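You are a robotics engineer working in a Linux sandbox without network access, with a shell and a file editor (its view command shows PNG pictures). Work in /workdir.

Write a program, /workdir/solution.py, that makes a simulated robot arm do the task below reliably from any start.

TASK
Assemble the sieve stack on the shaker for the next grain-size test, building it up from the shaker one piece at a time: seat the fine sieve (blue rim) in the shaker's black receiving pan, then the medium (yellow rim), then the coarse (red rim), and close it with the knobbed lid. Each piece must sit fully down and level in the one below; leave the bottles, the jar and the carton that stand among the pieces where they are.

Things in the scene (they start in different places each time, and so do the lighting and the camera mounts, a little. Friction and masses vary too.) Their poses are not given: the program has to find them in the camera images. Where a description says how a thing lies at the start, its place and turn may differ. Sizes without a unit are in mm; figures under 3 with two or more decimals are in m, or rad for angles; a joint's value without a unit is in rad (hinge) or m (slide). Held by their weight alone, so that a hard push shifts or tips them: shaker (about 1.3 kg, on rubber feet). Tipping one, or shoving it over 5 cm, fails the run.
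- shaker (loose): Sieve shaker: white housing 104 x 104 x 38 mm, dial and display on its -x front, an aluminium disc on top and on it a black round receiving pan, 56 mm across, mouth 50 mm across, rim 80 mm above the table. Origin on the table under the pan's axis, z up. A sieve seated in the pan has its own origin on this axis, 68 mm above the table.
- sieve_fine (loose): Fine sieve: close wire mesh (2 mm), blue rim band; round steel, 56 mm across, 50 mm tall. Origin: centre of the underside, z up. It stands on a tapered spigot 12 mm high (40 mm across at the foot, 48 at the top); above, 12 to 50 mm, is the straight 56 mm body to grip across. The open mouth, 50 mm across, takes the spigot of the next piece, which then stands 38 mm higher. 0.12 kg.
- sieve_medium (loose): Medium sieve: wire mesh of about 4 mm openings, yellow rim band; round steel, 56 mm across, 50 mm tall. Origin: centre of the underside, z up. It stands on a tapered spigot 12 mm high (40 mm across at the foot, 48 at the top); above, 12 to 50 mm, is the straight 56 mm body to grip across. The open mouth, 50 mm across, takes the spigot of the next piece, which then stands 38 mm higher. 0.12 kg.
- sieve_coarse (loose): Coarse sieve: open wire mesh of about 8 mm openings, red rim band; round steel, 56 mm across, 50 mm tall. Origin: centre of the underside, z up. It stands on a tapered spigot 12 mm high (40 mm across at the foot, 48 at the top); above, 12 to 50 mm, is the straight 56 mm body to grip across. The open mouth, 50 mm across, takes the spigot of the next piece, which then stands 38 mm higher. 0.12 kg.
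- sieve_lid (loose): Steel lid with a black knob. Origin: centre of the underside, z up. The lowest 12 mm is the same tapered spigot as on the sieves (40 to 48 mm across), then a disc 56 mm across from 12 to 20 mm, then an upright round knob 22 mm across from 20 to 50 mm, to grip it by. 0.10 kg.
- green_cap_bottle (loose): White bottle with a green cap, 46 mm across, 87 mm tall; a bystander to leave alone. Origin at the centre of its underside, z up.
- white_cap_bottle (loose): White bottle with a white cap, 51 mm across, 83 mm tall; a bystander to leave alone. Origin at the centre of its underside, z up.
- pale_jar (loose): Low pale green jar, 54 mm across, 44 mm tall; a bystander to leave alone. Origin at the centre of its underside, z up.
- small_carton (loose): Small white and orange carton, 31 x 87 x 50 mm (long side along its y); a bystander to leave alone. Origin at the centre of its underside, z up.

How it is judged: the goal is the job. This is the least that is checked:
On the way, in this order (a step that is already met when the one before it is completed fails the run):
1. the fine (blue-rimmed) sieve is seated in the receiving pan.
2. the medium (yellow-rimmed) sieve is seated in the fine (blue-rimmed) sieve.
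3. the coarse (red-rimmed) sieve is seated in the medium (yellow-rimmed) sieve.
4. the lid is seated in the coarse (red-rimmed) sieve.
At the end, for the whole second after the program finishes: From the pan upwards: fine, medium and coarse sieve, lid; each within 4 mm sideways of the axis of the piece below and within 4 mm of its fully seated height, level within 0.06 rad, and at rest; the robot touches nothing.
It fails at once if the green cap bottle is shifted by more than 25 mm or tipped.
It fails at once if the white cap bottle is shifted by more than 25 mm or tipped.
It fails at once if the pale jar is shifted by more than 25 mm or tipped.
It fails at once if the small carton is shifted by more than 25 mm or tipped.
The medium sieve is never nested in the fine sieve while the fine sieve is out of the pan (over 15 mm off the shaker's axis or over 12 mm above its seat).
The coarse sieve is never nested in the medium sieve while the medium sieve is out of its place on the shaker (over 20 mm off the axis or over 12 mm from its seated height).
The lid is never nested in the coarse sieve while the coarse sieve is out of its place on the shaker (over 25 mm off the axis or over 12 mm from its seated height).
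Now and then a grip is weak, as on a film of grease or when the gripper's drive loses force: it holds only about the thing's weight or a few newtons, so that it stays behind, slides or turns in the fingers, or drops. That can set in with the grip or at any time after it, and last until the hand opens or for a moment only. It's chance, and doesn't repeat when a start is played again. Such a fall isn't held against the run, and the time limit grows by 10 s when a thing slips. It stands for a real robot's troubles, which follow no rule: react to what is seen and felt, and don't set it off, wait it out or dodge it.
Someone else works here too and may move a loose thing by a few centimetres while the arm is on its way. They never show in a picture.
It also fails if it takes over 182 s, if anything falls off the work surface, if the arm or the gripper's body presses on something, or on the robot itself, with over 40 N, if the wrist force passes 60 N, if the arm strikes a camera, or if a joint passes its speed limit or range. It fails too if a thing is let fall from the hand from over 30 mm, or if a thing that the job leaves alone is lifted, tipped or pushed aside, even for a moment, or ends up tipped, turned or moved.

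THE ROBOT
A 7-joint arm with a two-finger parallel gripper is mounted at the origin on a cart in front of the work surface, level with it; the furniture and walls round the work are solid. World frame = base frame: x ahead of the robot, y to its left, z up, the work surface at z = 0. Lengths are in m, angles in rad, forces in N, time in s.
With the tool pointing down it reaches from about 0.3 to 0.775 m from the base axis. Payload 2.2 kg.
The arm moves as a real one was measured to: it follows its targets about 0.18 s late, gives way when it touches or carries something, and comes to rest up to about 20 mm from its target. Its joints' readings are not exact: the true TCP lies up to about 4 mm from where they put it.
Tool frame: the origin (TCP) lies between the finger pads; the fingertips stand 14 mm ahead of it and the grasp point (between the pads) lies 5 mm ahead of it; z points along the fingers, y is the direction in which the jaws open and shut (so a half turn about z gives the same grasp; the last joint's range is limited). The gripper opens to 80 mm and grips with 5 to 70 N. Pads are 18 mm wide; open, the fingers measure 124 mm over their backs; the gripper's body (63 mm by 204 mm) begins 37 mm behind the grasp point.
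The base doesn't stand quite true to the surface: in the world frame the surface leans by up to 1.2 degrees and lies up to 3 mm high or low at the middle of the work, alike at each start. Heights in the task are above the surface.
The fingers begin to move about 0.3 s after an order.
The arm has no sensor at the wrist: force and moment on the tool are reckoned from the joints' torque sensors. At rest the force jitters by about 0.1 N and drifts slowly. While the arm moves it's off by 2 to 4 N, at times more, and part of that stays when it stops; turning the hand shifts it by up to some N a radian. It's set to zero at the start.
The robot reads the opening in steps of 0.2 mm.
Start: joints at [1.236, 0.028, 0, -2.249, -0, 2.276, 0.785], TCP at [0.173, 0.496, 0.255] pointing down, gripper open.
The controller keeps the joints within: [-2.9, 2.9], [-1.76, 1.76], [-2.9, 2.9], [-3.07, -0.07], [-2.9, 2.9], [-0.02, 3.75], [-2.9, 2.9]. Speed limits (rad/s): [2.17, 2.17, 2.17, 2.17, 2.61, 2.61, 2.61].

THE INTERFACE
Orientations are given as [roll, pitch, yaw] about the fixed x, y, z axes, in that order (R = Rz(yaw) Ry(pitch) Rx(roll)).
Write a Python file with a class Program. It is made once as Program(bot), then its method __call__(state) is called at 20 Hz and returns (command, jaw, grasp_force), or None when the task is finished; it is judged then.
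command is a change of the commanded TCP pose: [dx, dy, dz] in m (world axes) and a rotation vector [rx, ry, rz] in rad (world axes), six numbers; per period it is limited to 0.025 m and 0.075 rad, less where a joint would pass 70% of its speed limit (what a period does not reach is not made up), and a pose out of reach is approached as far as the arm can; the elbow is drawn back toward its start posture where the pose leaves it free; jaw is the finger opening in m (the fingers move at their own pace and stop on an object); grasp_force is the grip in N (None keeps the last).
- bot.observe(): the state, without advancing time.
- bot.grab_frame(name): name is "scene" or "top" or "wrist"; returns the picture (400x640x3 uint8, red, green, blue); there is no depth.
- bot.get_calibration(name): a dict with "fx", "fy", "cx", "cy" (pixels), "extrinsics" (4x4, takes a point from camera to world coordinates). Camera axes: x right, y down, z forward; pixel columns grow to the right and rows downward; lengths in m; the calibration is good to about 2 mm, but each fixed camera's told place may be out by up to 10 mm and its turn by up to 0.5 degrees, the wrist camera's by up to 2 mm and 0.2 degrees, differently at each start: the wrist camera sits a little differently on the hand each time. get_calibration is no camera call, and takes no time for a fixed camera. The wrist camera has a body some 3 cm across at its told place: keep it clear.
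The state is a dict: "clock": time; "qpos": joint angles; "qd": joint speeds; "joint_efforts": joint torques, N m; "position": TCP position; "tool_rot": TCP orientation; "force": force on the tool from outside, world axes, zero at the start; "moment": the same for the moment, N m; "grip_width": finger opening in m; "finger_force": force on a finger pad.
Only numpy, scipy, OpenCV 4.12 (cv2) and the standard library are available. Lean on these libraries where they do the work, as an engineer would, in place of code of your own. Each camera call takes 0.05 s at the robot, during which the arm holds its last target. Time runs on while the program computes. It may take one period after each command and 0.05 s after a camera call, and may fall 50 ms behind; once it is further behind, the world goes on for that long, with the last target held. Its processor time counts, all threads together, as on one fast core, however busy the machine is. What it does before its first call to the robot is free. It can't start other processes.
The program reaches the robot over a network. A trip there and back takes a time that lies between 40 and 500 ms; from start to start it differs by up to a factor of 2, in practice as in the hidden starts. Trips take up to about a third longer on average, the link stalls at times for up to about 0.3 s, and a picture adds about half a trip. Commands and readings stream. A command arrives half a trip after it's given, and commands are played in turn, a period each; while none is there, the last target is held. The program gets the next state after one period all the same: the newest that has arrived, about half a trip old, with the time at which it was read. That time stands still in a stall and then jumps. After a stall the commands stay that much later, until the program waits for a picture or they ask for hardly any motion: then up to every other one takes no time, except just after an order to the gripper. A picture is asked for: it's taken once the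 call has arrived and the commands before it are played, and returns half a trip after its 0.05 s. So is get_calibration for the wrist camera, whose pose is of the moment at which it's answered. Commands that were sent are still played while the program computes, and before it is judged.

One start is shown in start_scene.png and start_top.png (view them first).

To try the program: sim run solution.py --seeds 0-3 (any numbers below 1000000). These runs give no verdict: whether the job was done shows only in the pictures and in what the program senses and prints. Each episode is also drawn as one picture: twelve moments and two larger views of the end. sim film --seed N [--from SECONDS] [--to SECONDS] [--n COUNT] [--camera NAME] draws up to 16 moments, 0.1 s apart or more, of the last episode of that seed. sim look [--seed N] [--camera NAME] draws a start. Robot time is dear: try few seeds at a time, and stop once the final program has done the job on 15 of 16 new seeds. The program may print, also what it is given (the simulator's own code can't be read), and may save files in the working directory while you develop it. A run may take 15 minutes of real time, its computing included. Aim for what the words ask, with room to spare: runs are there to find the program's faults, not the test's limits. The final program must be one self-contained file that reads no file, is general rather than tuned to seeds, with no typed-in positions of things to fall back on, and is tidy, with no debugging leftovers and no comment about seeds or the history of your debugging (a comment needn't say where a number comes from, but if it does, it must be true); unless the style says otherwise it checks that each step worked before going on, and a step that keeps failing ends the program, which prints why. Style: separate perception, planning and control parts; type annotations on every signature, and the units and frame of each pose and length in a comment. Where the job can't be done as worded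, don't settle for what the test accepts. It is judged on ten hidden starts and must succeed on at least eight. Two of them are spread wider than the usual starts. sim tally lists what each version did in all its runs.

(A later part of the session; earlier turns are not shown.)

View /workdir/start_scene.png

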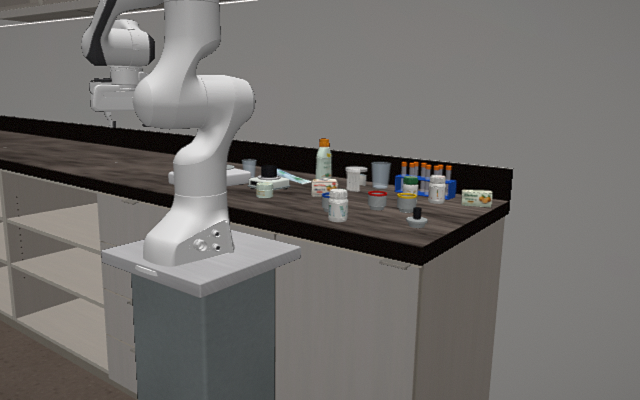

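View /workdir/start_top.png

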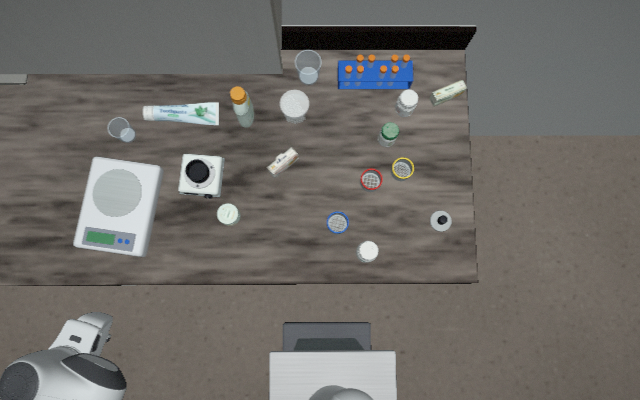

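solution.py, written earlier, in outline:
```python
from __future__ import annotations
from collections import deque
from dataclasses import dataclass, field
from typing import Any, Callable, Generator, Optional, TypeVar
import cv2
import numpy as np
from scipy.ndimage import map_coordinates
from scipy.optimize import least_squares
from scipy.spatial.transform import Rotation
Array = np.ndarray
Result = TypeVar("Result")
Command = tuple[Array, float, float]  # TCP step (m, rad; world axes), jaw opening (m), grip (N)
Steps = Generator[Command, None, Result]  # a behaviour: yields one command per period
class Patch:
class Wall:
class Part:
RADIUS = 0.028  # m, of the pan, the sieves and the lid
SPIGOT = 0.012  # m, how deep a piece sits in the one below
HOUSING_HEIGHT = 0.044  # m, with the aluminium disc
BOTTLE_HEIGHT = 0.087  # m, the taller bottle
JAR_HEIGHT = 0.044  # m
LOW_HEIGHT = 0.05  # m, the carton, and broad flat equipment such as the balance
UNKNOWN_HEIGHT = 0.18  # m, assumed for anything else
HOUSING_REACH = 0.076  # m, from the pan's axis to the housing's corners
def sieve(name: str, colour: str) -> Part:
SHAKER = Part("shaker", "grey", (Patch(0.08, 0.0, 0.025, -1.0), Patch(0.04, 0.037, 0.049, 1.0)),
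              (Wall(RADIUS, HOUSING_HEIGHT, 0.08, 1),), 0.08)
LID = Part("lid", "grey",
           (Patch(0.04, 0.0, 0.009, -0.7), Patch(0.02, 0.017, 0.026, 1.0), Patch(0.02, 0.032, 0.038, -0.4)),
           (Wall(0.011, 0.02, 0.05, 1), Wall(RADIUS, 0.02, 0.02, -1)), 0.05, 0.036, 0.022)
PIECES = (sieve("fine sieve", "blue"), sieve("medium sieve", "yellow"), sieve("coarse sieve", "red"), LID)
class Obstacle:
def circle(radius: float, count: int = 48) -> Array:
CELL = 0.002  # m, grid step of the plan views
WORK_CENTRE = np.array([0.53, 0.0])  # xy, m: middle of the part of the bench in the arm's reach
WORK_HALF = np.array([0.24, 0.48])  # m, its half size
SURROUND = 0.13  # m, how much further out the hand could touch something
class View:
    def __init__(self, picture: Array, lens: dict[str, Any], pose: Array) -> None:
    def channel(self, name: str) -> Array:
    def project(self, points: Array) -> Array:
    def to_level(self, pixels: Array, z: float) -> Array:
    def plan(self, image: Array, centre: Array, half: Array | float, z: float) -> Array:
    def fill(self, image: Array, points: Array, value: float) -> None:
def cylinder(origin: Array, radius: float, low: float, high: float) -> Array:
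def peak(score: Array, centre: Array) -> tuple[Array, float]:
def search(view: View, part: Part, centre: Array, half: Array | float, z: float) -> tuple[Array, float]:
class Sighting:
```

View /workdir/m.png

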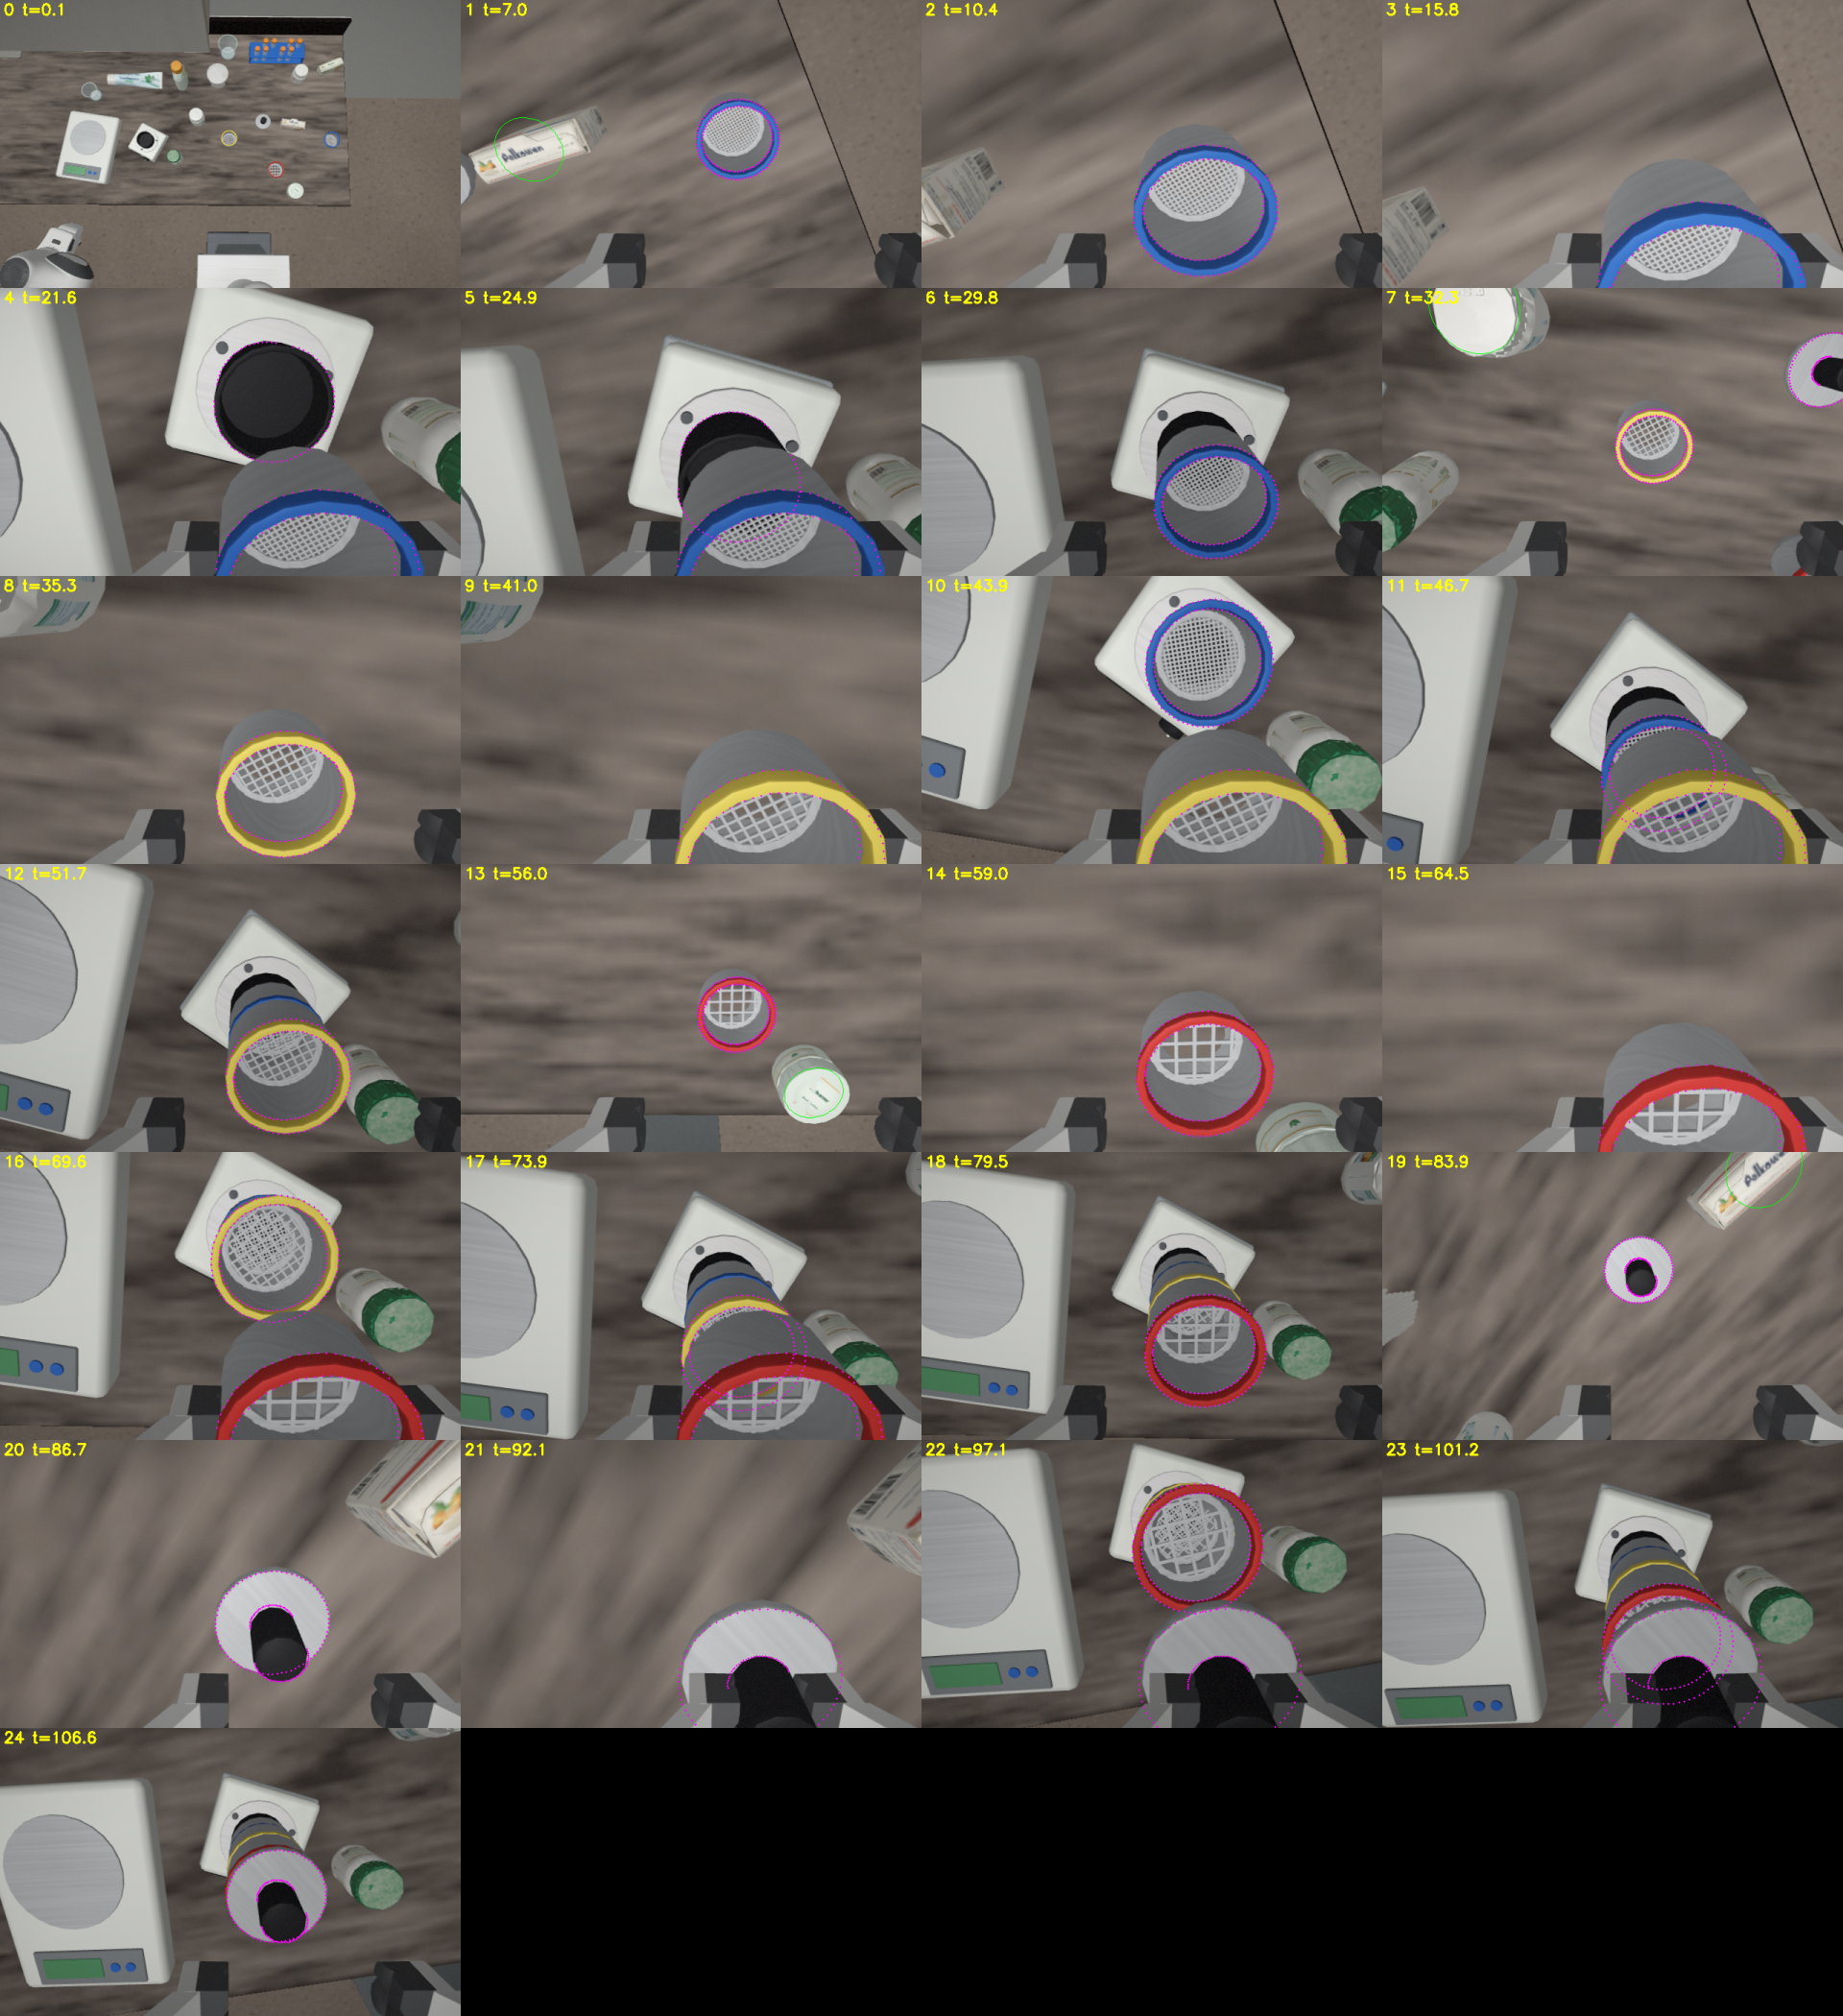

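```bash
cd /workdir; cat > dev/t3.py <<'E'
import sys,pickle,dataclasses; sys.path.insert(0,'/workdir')
from solution import *
np.set_printoptions(precision=1,suppress=True,linewidth=220)
R=pickle.load(open('dev/data/r001.pkl','rb'))
M={k:r for k,n,g,r in R['meas'] if n=='lid'}
for rd,rk,zd in [(.028,.011,.02),(.0277,.011,.02),(.0274,.011,.02),(.0272,.0108,.02),(.027,.011,.02)]:
    L=dataclasses.replace(LID,walls=(Wall(rk,zd,.05,1),Wall(rd,zd,zd,-1))); print(rd,rk)
    for i in (19,20,24):
        v=View(*R['views'][i][:3]); s=measure(v,L,M[i]['origin'],.01); print('  ',i,s.origin*1e3,s.agreement)
cv2.imwrite('m.png',np.hstack([cv2.resize(R['views'][i][0][120:400,270:550,::-1],None,fx=3,fy=3) for i in (20,24)]))
for s,g,t,j in R['log'][570::6]:
    if g[2]<.3: 
        a=np.arctan2(g[1],g[0]); Rz=np.array([[np.cos(a),np.sin(a),0],[-np.sin(a),np.cos(a),0],[0,0,1]])
        e=Rz@(s['position']-g[:3]-t[:3])*1e3
        if abs(e[:2]).max()<20: print(f"{s['clock']:.1f}",g[:3]*1e3,e,round(s['force'][2],1),end=' |\n')
E
python3 dev/t3.py
```

View /workdir/m.png

```text
0.028 0.011
   19 [619.2 -74.5  -4.7] 0.9097222222222222
   20 [619.5 -71.3  -1.2] 0.7152777777777778
   24 [546.1 339.5 177. ] 0.7708333333333334
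0.0277 0.011
   19 [619.7 -74.9  -2.4] 0.8541666666666666
   20 [619.9 -71.7  -0.2] 0.7083333333333334
   24 [546.7 339.6 178.3] 0.7222222222222222
0.0274 0.011
   19 [620.3 -75.4  -0.1] 0.75
   20 [620.4 -72.1   0.8] 0.6805555555555556
   24 [547.4 339.7 179.6] 0.6527777777777778
0.0272 0.0108
   19 [620.7 -75.7   1.7] 0.8263888888888888
   20 [620.8 -72.5   1.8] 0.6944444444444444
   24 [548.  339.7 180.9] 0.6875
0.027 0.011
   19 [621. -76.   3.] 0.6875
   20 [621.1 -72.6   2. ] 0.6180555555555556
   24 [548.3 339.7 181.5] 0.625
32.4 [556.   51.7 190. ] [ 6.2  2.4 -5.1] 0.1 |
32.7 [553.8  49.1 181.9] [8.6 4.8 3. ] 0.2 |
33.0 [553.8  49.1 131.3] [ 5.1  1.4 52.5] 1.5 |
33.3 [553.8  49.1  88. ] [-0.3  0.8 77.2] 2.7 |
33.6 [553.8  49.1  85.4] [-3.2  1.1 23.6] -0.5 |
33.9 [553.8  49.1  85.4] [-5.9  0.9 -4.5] 0.8 |
34.2 [553.8  49.1  85.4] [-4.5  2.2 -4. ] 0.6 |
34.5 [553.8  49.1  85.4] [-3.5  2.8 -4. ] 0.8 |
34.8 [553.8  49.1  85.4] [-2.4  2.4 -3.9] 1.0 |
35.5 [553.5  51.   83.1] [-1.7 -0.7 -1.5] 0.3 |
35.8 [553.5  51.   69.6] [-0.6 -0.  11.9] 0.3 |
36.1 [553.5  51.   56.1] [ 0.8  1.6 23.4] 2.1 |
36.4 [553.5  51.   42.6] [ 0.2  2.  22.7] 0.8 |
36.7 [553.5  51.   40.7] [-1.6  1.9 10.5] 1.3 |
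37.0 [553.5  51.   40.7] [-3.9  1.8  0.4] 0.9 |
37.3 [553.5  51.   40.7] [-4.   1.7  0. ] 1.0 |
37.6 [553.5  51.   40.7] [-4.3  1.7  0.6] 0.9 |
37.9 [553.5  51.   40.7] [-4.8  1.8  1.8] 1.1 |
38.2 [553.5  51.   40.7] [-5.2  1.9  3. ] 1.1 |
38.5 [553.5  51.   40.7] [-5.7  2.   3.7] 1.0 |
38.8 [553.5  51.   40.7] [-6.2  2.   2.9] 0.7 |
39.1 [553.5  51.   40.7] [-6.4  2.   1.9] 1.0 |
39.4 [553.5  51.   40.7] [-6.4  2.   1.8] 0.9 |
39.7 [553.5  51.   41.7] [-6.4  2.1  0.9] 1.1 |
40.0 [553.5  51.   64.5] [ -6.4   2.1 -22. ] 1.3 |
40.3 [553.5  51.   65.7] [ -4.8   2.1 -21.4] -1.9 |
40.6 [553.5  51.   65.7] [ 0.3  2.3 -8.3] -2.0 |
41.3 [553.5  51.   96. ] [  0.4   2.2 -37.7] -1.7 |
41.6 [553.5  51.  155.5] [  0.6   2.3 -93. ] -3.4 |
43.4 [499.6 337.7 185.9] [-8.   2.5 -3.6] -2.2 |
44.1 [512.8 338.8 185.9] [-16.7   7.5  -4.5] -1.9 |
45.0 [545.6 341.8 168.7] [-7.5  1.1  4.4] -1.7 |
45.3 [545.6 341.8 168.7] [-7.8  1.9 -5.9] -2.2 |
45.6 [545.6 341.8 168.7] [-7.6  1.2 -6.3] -2.7 |
45.9 [545.6 341.8 168.7] [-7.5  0.7 -6.7] -2.8 |
46.2 [545.6 341.8 168.7] [-6.5  0.7 -6.2] -3.1 |
46.9 [545.6 341.8 164.7] [-4.7  0.9 -0.5] -3.6 |
47.2 [545.6 341.8 158.7] [-4.7  0.5  5. ] -2.6 |
47.5 [545.6 341.8 152.7] [-6.   0.2  5.4] -1.1 |
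47.8 [545.6 341.8 146.7] [-7.1 -0.   5.4] -1.0 |
48.1 [545.6 341.8 140.7] [-8.2  0.3  6.1] -0.6 |
48.4 [545.6 341.8 134.7] [-8.6  1.5  8.2] 1.1 |
48.7 [545.6 341.8 134.7] [-7.6  1.7  7.8] 4.1 |
49.0 [545.6 341.8 134.7] [-7.2  1.6  7.8] 4.7 |
49.3 [545.6 341.8 144.1] [-7.2  1.6 -1.7] 4.9 |
49.6 [545.6 341.8 146.2] [-7.1  1.6 -3.6] 2.9 |
49.9 [545.6 341.8 146.2] [-6.9  1.5 -3.4] 0.2 |
50.2 [545.6 341.8 147.2] [-6.   0.4 -3.5] -1.1 |
50.5 [545.6 341.8 181. ] [ -5.8  -0.  -37.1] -1.0 |
50.7 [545.6 341.8 204.7] [ -2.5   0.1 -57. ] -2.5 |
51.1 [545.6 341.8 204.7] [  1.9  -0.2 -17.1] -1.4 |
51.8 [544.  334.5 204.6] [ 5.9  5.2 -4.7] -2.2 |
53.9 [ 448. -112.  190.] [3.1 2.3 0. ] -0.5 |
54.2 [ 448. -112.  190.] [ 1.5  2.1 -2.3] 0.6 |
54.5 [ 448. -112.  190.] [ 1.4  2.4 -2.4] 0.8 |
54.8 [ 448. -112.  190.] [ 1.4  2.3 -2.4] 0.7 |
55.1 [ 448. -112.  190.] [ 1.5  2.3 -2.4] 0.7 |
55.4 [ 448. -112.  190.] [ 1.5  2.3 -2.4] 0.7 |
56.1 [ 443.9 -115.3  190. ] [ 4.6  6.5 -2.4] 0.6 |
56.4 [ 443.1 -115.9  175.9] [ 5.   7.1 11.6] 0.5 |
56.7 [ 443.1 -115.9  122. ] [ 2.8  1.8 62.8] 1.9 |
57.0 [ 443.1 -115.9   87.1] [-1.9  1.7 73.6] 2.4 |
57.3 [ 443.1 -115.9   86.8] [-4.9  1.6 16.5] 0.4 |
57.6 [ 443.1 -115.9   86.8] [-7.8  1.6 -2.6] 0.6 |
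57.9 [ 443.1 -115.9   86.8] [-6.7  3.4 -1.4] 0.2 |
58.2 [ 443.1 -115.9   86.8] [-6.6  4.3 -0.8] 0.2 |
58.5 [ 443.1 -115.9   86.8] [-5.6  3.6  0.1] 0.2 |
59.2 [ 444.1 -113.4   84.6] [-4.5 -0.9  3. ] -0.6 |
59.5 [ 444.1 -113.4   71.1] [-4.1  0.1 16.5] -0.6 |
59.8 [ 444.1 -113.4   57.6] [-3.4  2.3 24.8] 0.1 |
60.1 [ 444.1 -113.4   44.1] [-5.4  2.3 23.7] -0.6 |
60.4 [ 444.1 -113.4   42.1] [-8.2  2.1 12.6] -0.7 |
60.7 [ 444.1 -113.4   42.1] [-10.    1.8   2.4] 0.0 |
61.0 [ 444.1 -113.4   42.1] [-8.3  1.7  2.5] -0.3 |
61.3 [ 444.1 -113.4   42.1] [-7.7  1.6  3.5] -0.8 |
61.6 [ 444.1 -113.4   42.1] [-8.   1.8  4.9] -0.9 |
61.9 [ 444.1 -113.4   42.1] [-8.3  1.8  5.3] -0.9 |
62.2 [ 444.1 -113.4   42.1] [-8.3  1.8  4.6] -0.4 |
62.5 [ 444.1 -113.4   42.1] [-8.   1.8  3.5] -0.1 |
62.8 [ 444.1 -113.4   42.1] [-7.9  1.8  3.1] -0.0 |
63.1 [ 444.1 -113.4   42.1] [-7.8  1.9  3.1] 0.7 |
63.4 [ 444.1 -113.4   63. ] [ -7.8   1.9 -17.8] 0.9 |
63.7 [ 444.1 -113.4   67.1] [ -6.9   1.9 -21.5] -1.9 |
64.0 [ 444.1 -113.4   67.1] [ -1.9   2.2 -10.5] -2.9 |
64.7 [ 444.1 -113.4   81.4] [ -0.9   2.2 -21.5] -2.8 |
65.0 [ 444.1 -113.4  142.5] [ -1.1   2.2 -82.3] -3.4 |
65.3 [ 444.4 -110.7  205. ] [   2.     0.4 -113.6] -4.2 |
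67.7 [501.6 343.8 224.3] [-6.   4.5 -5.7] -2.1 |
68.0 [501.6 343.8 224.3] [-4.6  0.4 -5.9] -1.0 |
68.3 [501.6 343.8 224.3] [-4.3  0.2 -6.4] -0.8 |
68.6 [501.6 343.8 224.3] [-4.  -0.6 -6.7] -0.9 |
68.9 [501.6 343.8 224.3] [-3.8 -0.8 -7. ] -0.9 |
69.7 [514.9 343.  224.3] [-14.    7.5  -7.4] -1.6 |
70.6 [547.4 341.  206.5] [-7.3 -1.4  3.2] 1.1 |
70.9 [547.4 341.  206.5] [-7.6 -0.1 -6.6] 0.2 |
71.2 [547.4 341.  206.5] [-7.2 -1.9 -7.6] -0.9 |
71.5 [547.4 341.  206.5] [-7.2 -2.9 -9.1] -1.2 |
71.8 [547.4 341.  206.5] [-5.9 -2.2 -9. ] -2.5 |
72.1 [547.4 341.  206.5] [-4.5 -1.5 -8.8] -2.3 |
72.4 [547.4 341.  206.5] [-3.3 -0.9 -8.8] -2.6 |
72.7 [547.4 341.  206.5] [-2.2 -0.5 -8.9] -2.4 |
73.0 [547.4 341.  206.5] [-1.7 -0.3 -9.1] -2.8 |
73.3 [547.4 341.  206.5] [-1.5 -0.2 -9.2] -2.7 |
74.0 [547.4 341.  202.5] [-1.6 -0.1 -5. ] -2.8 |
74.3 [547.4 341.  196.5] [-1.3 -0.2  1. ] -2.7 |
74.6 [547.4 341.  190.5] [-1.3 -0.2  5.5] -1.3 |
74.9 [547.4 341.  184.5] [-2.4 -0.2  5.5] -1.4 |
75.2 [547.4 341.  178.5] [-3.8 -0.2  6.2] -2.1 |
75.5 [547.4 341.  172.5] [-3.1  0.2  6.8] -2.0 |
75.8 [547.4 341.  172.5] [-1.1  0.4  3.8] 1.4 |
76.1 [547.4 341.  172.5] [0.1 0.3 3.7] 2.7 |
76.4 [547.4 341.  172.5] [0.3 0.3 3.7] 3.5 |
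76.7 [547.4 341.  175.9] [0.3 0.3 0.4] 3.5 |
77.0 [547.4 341.  184.1] [ 0.3  0.3 -7.9] 3.5 |
77.3 [547.4 341.  184.1] [ 0.4  0.5 -7.6] -0.4 |
77.6 [547.4 341.  184.1] [ 0.4  0.3 -7.4] -0.8 |
77.9 [547.4 341.  197.7] [  0.6  -0.1 -20.4] -1.1 |
78.2 [547.4 341.  237.3] [  0.8  -0.  -59.2] -1.5 |
78.5 [547.4 341.  243. ] [  2.4  -0.4 -38. ] -3.1 |
78.8 [547.4 341.  243. ] [ 1.1 -0.2 -4.3] -1.0 |
81.5 [618.6 -78.6 190. ] [-10.5  -1.1  38.8] 1.0 |
81.8 [618.6 -78.6 190. ] [-6.2 -1.3 11.3] 2.1 |
82.1 [618.6 -78.6 190. ] [-4.9  0.1 -4.7] 2.1 |
82.4 [618.6 -78.6 190. ] [-4.7  0.2 -5.4] 1.9 |
82.7 [618.6 -78.6 190. ] [-4.6  1.2 -6. ] 2.2 |
83.0 [618.6 -78.6 190. ] [-4.5  1.9 -6.4] 2.0 |
83.3 [618.6 -78.6 190. ] [-4.3  1.9 -6.6] 2.1 |
84.0 [619.2 -74.5 190. ] [-4.2 -2.1 -6.8] 2.0 |
84.3 [619.2 -74.5 168.4] [-4.1 -1.2 14.7] 1.4 |
84.6 [619.2 -74.5 111.1] [-3.6  2.6 71.7] 2.1 |
84.9 [619.2 -74.5  79.4] [-2.5  1.6 67.6] 0.2 |
85.2 [619.2 -74.5  79.3] [-4.6  1.2  8.8] -1.5 |
85.5 [619.2 -74.5  79.3] [-6.4  1.8 -5. ] -0.1 |
85.8 [619.2 -74.5  79.3] [-7.1  2.7 -4.1] -0.8 |
86.1 [619.2 -74.5  79.3] [-7.2  2.6 -2.9] -1.2 |
86.8 [619.4 -71.7  79.3] [-6.2 -1.  -1.9] -1.6 |
87.1 [619.5 -71.3  68.1] [-6.6 -1.9  9.4] -1.6 |
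87.4 [619.5 -71.3  54.6] [-6.8  1.3 21.5] -1.7 |
87.7 [619.5 -71.3  41.1] [-8.5  2.1 21.7] -0.5 |
88.0 [619.5 -71.3  39.9] [-10.7   2.2   8.8] 0.1 |
88.3 [619.5 -71.3  39.9] [-10.9   2.   -0.1] -0.4 |
88.6 [619.5 -71.3  39.9] [-9.   1.7  0.7] -1.4 |
88.9 [619.5 -71.3  39.9] [-8.5  1.6  1.9] -1.7 |
89.2 [619.5 -71.3  39.9] [-8.5  1.7  3.6] -1.5 |
89.5 [619.5 -71.3  39.9] [-8.8  1.7  3.7] -1.5 |
89.8 [619.5 -71.3  39.9] [-9.   1.6  2.8] -1.4 |
90.1 [619.5 -71.3  39.9] [-8.9  1.5  1.5] -1.1 |
90.4 [619.5 -71.3  39.9] [-8.7  1.5  1. ] -1.0 |
90.7 [619.5 -71.3  39.9] [-8.5  1.6  1.1] -1.1 |
91.0 [619.5 -71.3  52. ] [ -8.5   1.6 -11. ] -1.0 |
91.3 [619.5 -71.3  64.9] [ -8.3   1.6 -23.7] -2.5 |
91.6 [619.5 -71.3  64.9] [ -2.3   1.7 -13.8] -3.3 |
92.1 [619.5 -71.3  73.1] [ -0.6   1.7 -15.7] -3.9 |
92.6 [619.5 -71.3 130.4] [ -0.6   1.7 -73. ] -3.9 |
92.9 [619.5 -71.3 206.8] [   0.5    1.9 -134.2] -4.1 |
95.0 [501.7 352.7 256. ] [-12.7  -6.8  -2.7] -1.0 |
95.3 [501.7 352.7 256. ] [-5.5  4.4 -5.2] -2.2 |
95.6 [501.7 352.7 256. ] [-4.6  1.  -5.3] -2.3 |
95.9 [501.7 352.7 256. ] [-4.4  1.  -5.6] -2.4 |
96.2 [501.7 352.7 256. ] [-4.2  0.3 -5.8] -2.4 |
96.5 [501.7 352.7 256. ] [-4.  -0.2 -6. ] -2.6 |
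97.2 [514.5 349.2 256. ] [-12.4   9.5  -6.2] -2.3 |
97.8 [546.  340.6 239. ] [-18.4  11.8  14.2] -1.8 |
98.1 [546.  340.6 239. ] [-6.8 -0.3  2.8] -2.0 |
98.4 [546.  340.6 239. ] [-7.6 -1.1 -7. ] -0.4 |
98.7 [546.  340.6 239. ] [-6.8 -3.  -7.2] -1.5 |
99.0 [546.  340.6 239. ] [-6.  -2.7 -7.4] -2.2 |
99.3 [546.  340.6 239. ] [-5.1 -2.  -7.5] -1.9 |
99.6 [546.  340.6 239. ] [-4.3 -1.3 -7.6] -2.0 |
99.9 [546.  340.6 239. ] [-3.5 -0.8 -7.8] -1.8 |
100.2 [546.  340.6 239. ] [-2.9 -0.5 -8.2] -2.2 |
100.5 [546.  340.6 239. ] [-2.3 -0.4 -8.6] -2.2 |
100.8 [546.  340.6 238. ] [-1.7 -0.3 -8. ] -2.1 |
101.5 [546.  340.6 232. ] [-1.1 -0.3 -2. ] -2.0 |
101.8 [546.  340.6 226. ] [-0.5 -0.3  4. ] -2.1 |
102.1 [546.  340.6 220. ] [-0.4 -0.3  7.2] -1.4 |
102.4 [546.  340.6 214. ] [-1.1 -0.3  7.2] -1.2 |
102.7 [546.  340.6 208. ] [-0.6 -0.2  7.7] -0.7 |
103.0 [546.  340.6 205. ] [0.2 0.3 7.3] 2.0 |
103.3 [546.  340.6 205. ] [0.8 0.1 4. ] 5.1 |
103.6 [546.  340.6 205. ] [ 1.1 -0.1  4.1] 3.4 |
103.9 [546.  340.6 205. ] [ 1.1 -0.1  4.1] 3.5 |
104.2 [546.  340.6 216.4] [ 1.1 -0.1 -7.3] 3.4 |
104.5 [546.  340.6 216.4] [ 1.2  0.  -7. ] 0.1 |
104.8 [546.  340.6 216.4] [ 1.2  0.1 -7. ] -0.3 |
105.1 [546.  340.6 220.1] [  1.2  -0.1 -10.5] -0.2 |
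105.4 [546.  340.6 259.7] [  1.2  -0.2 -50.1] -0.2 |
105.7 [546.  340.6 281.2] [  2.3  -0.3 -57.6] -2.7 |
106.0 [546.  340.6 281.2] [  1.5  -0.5 -12.9] -1.5 |
```

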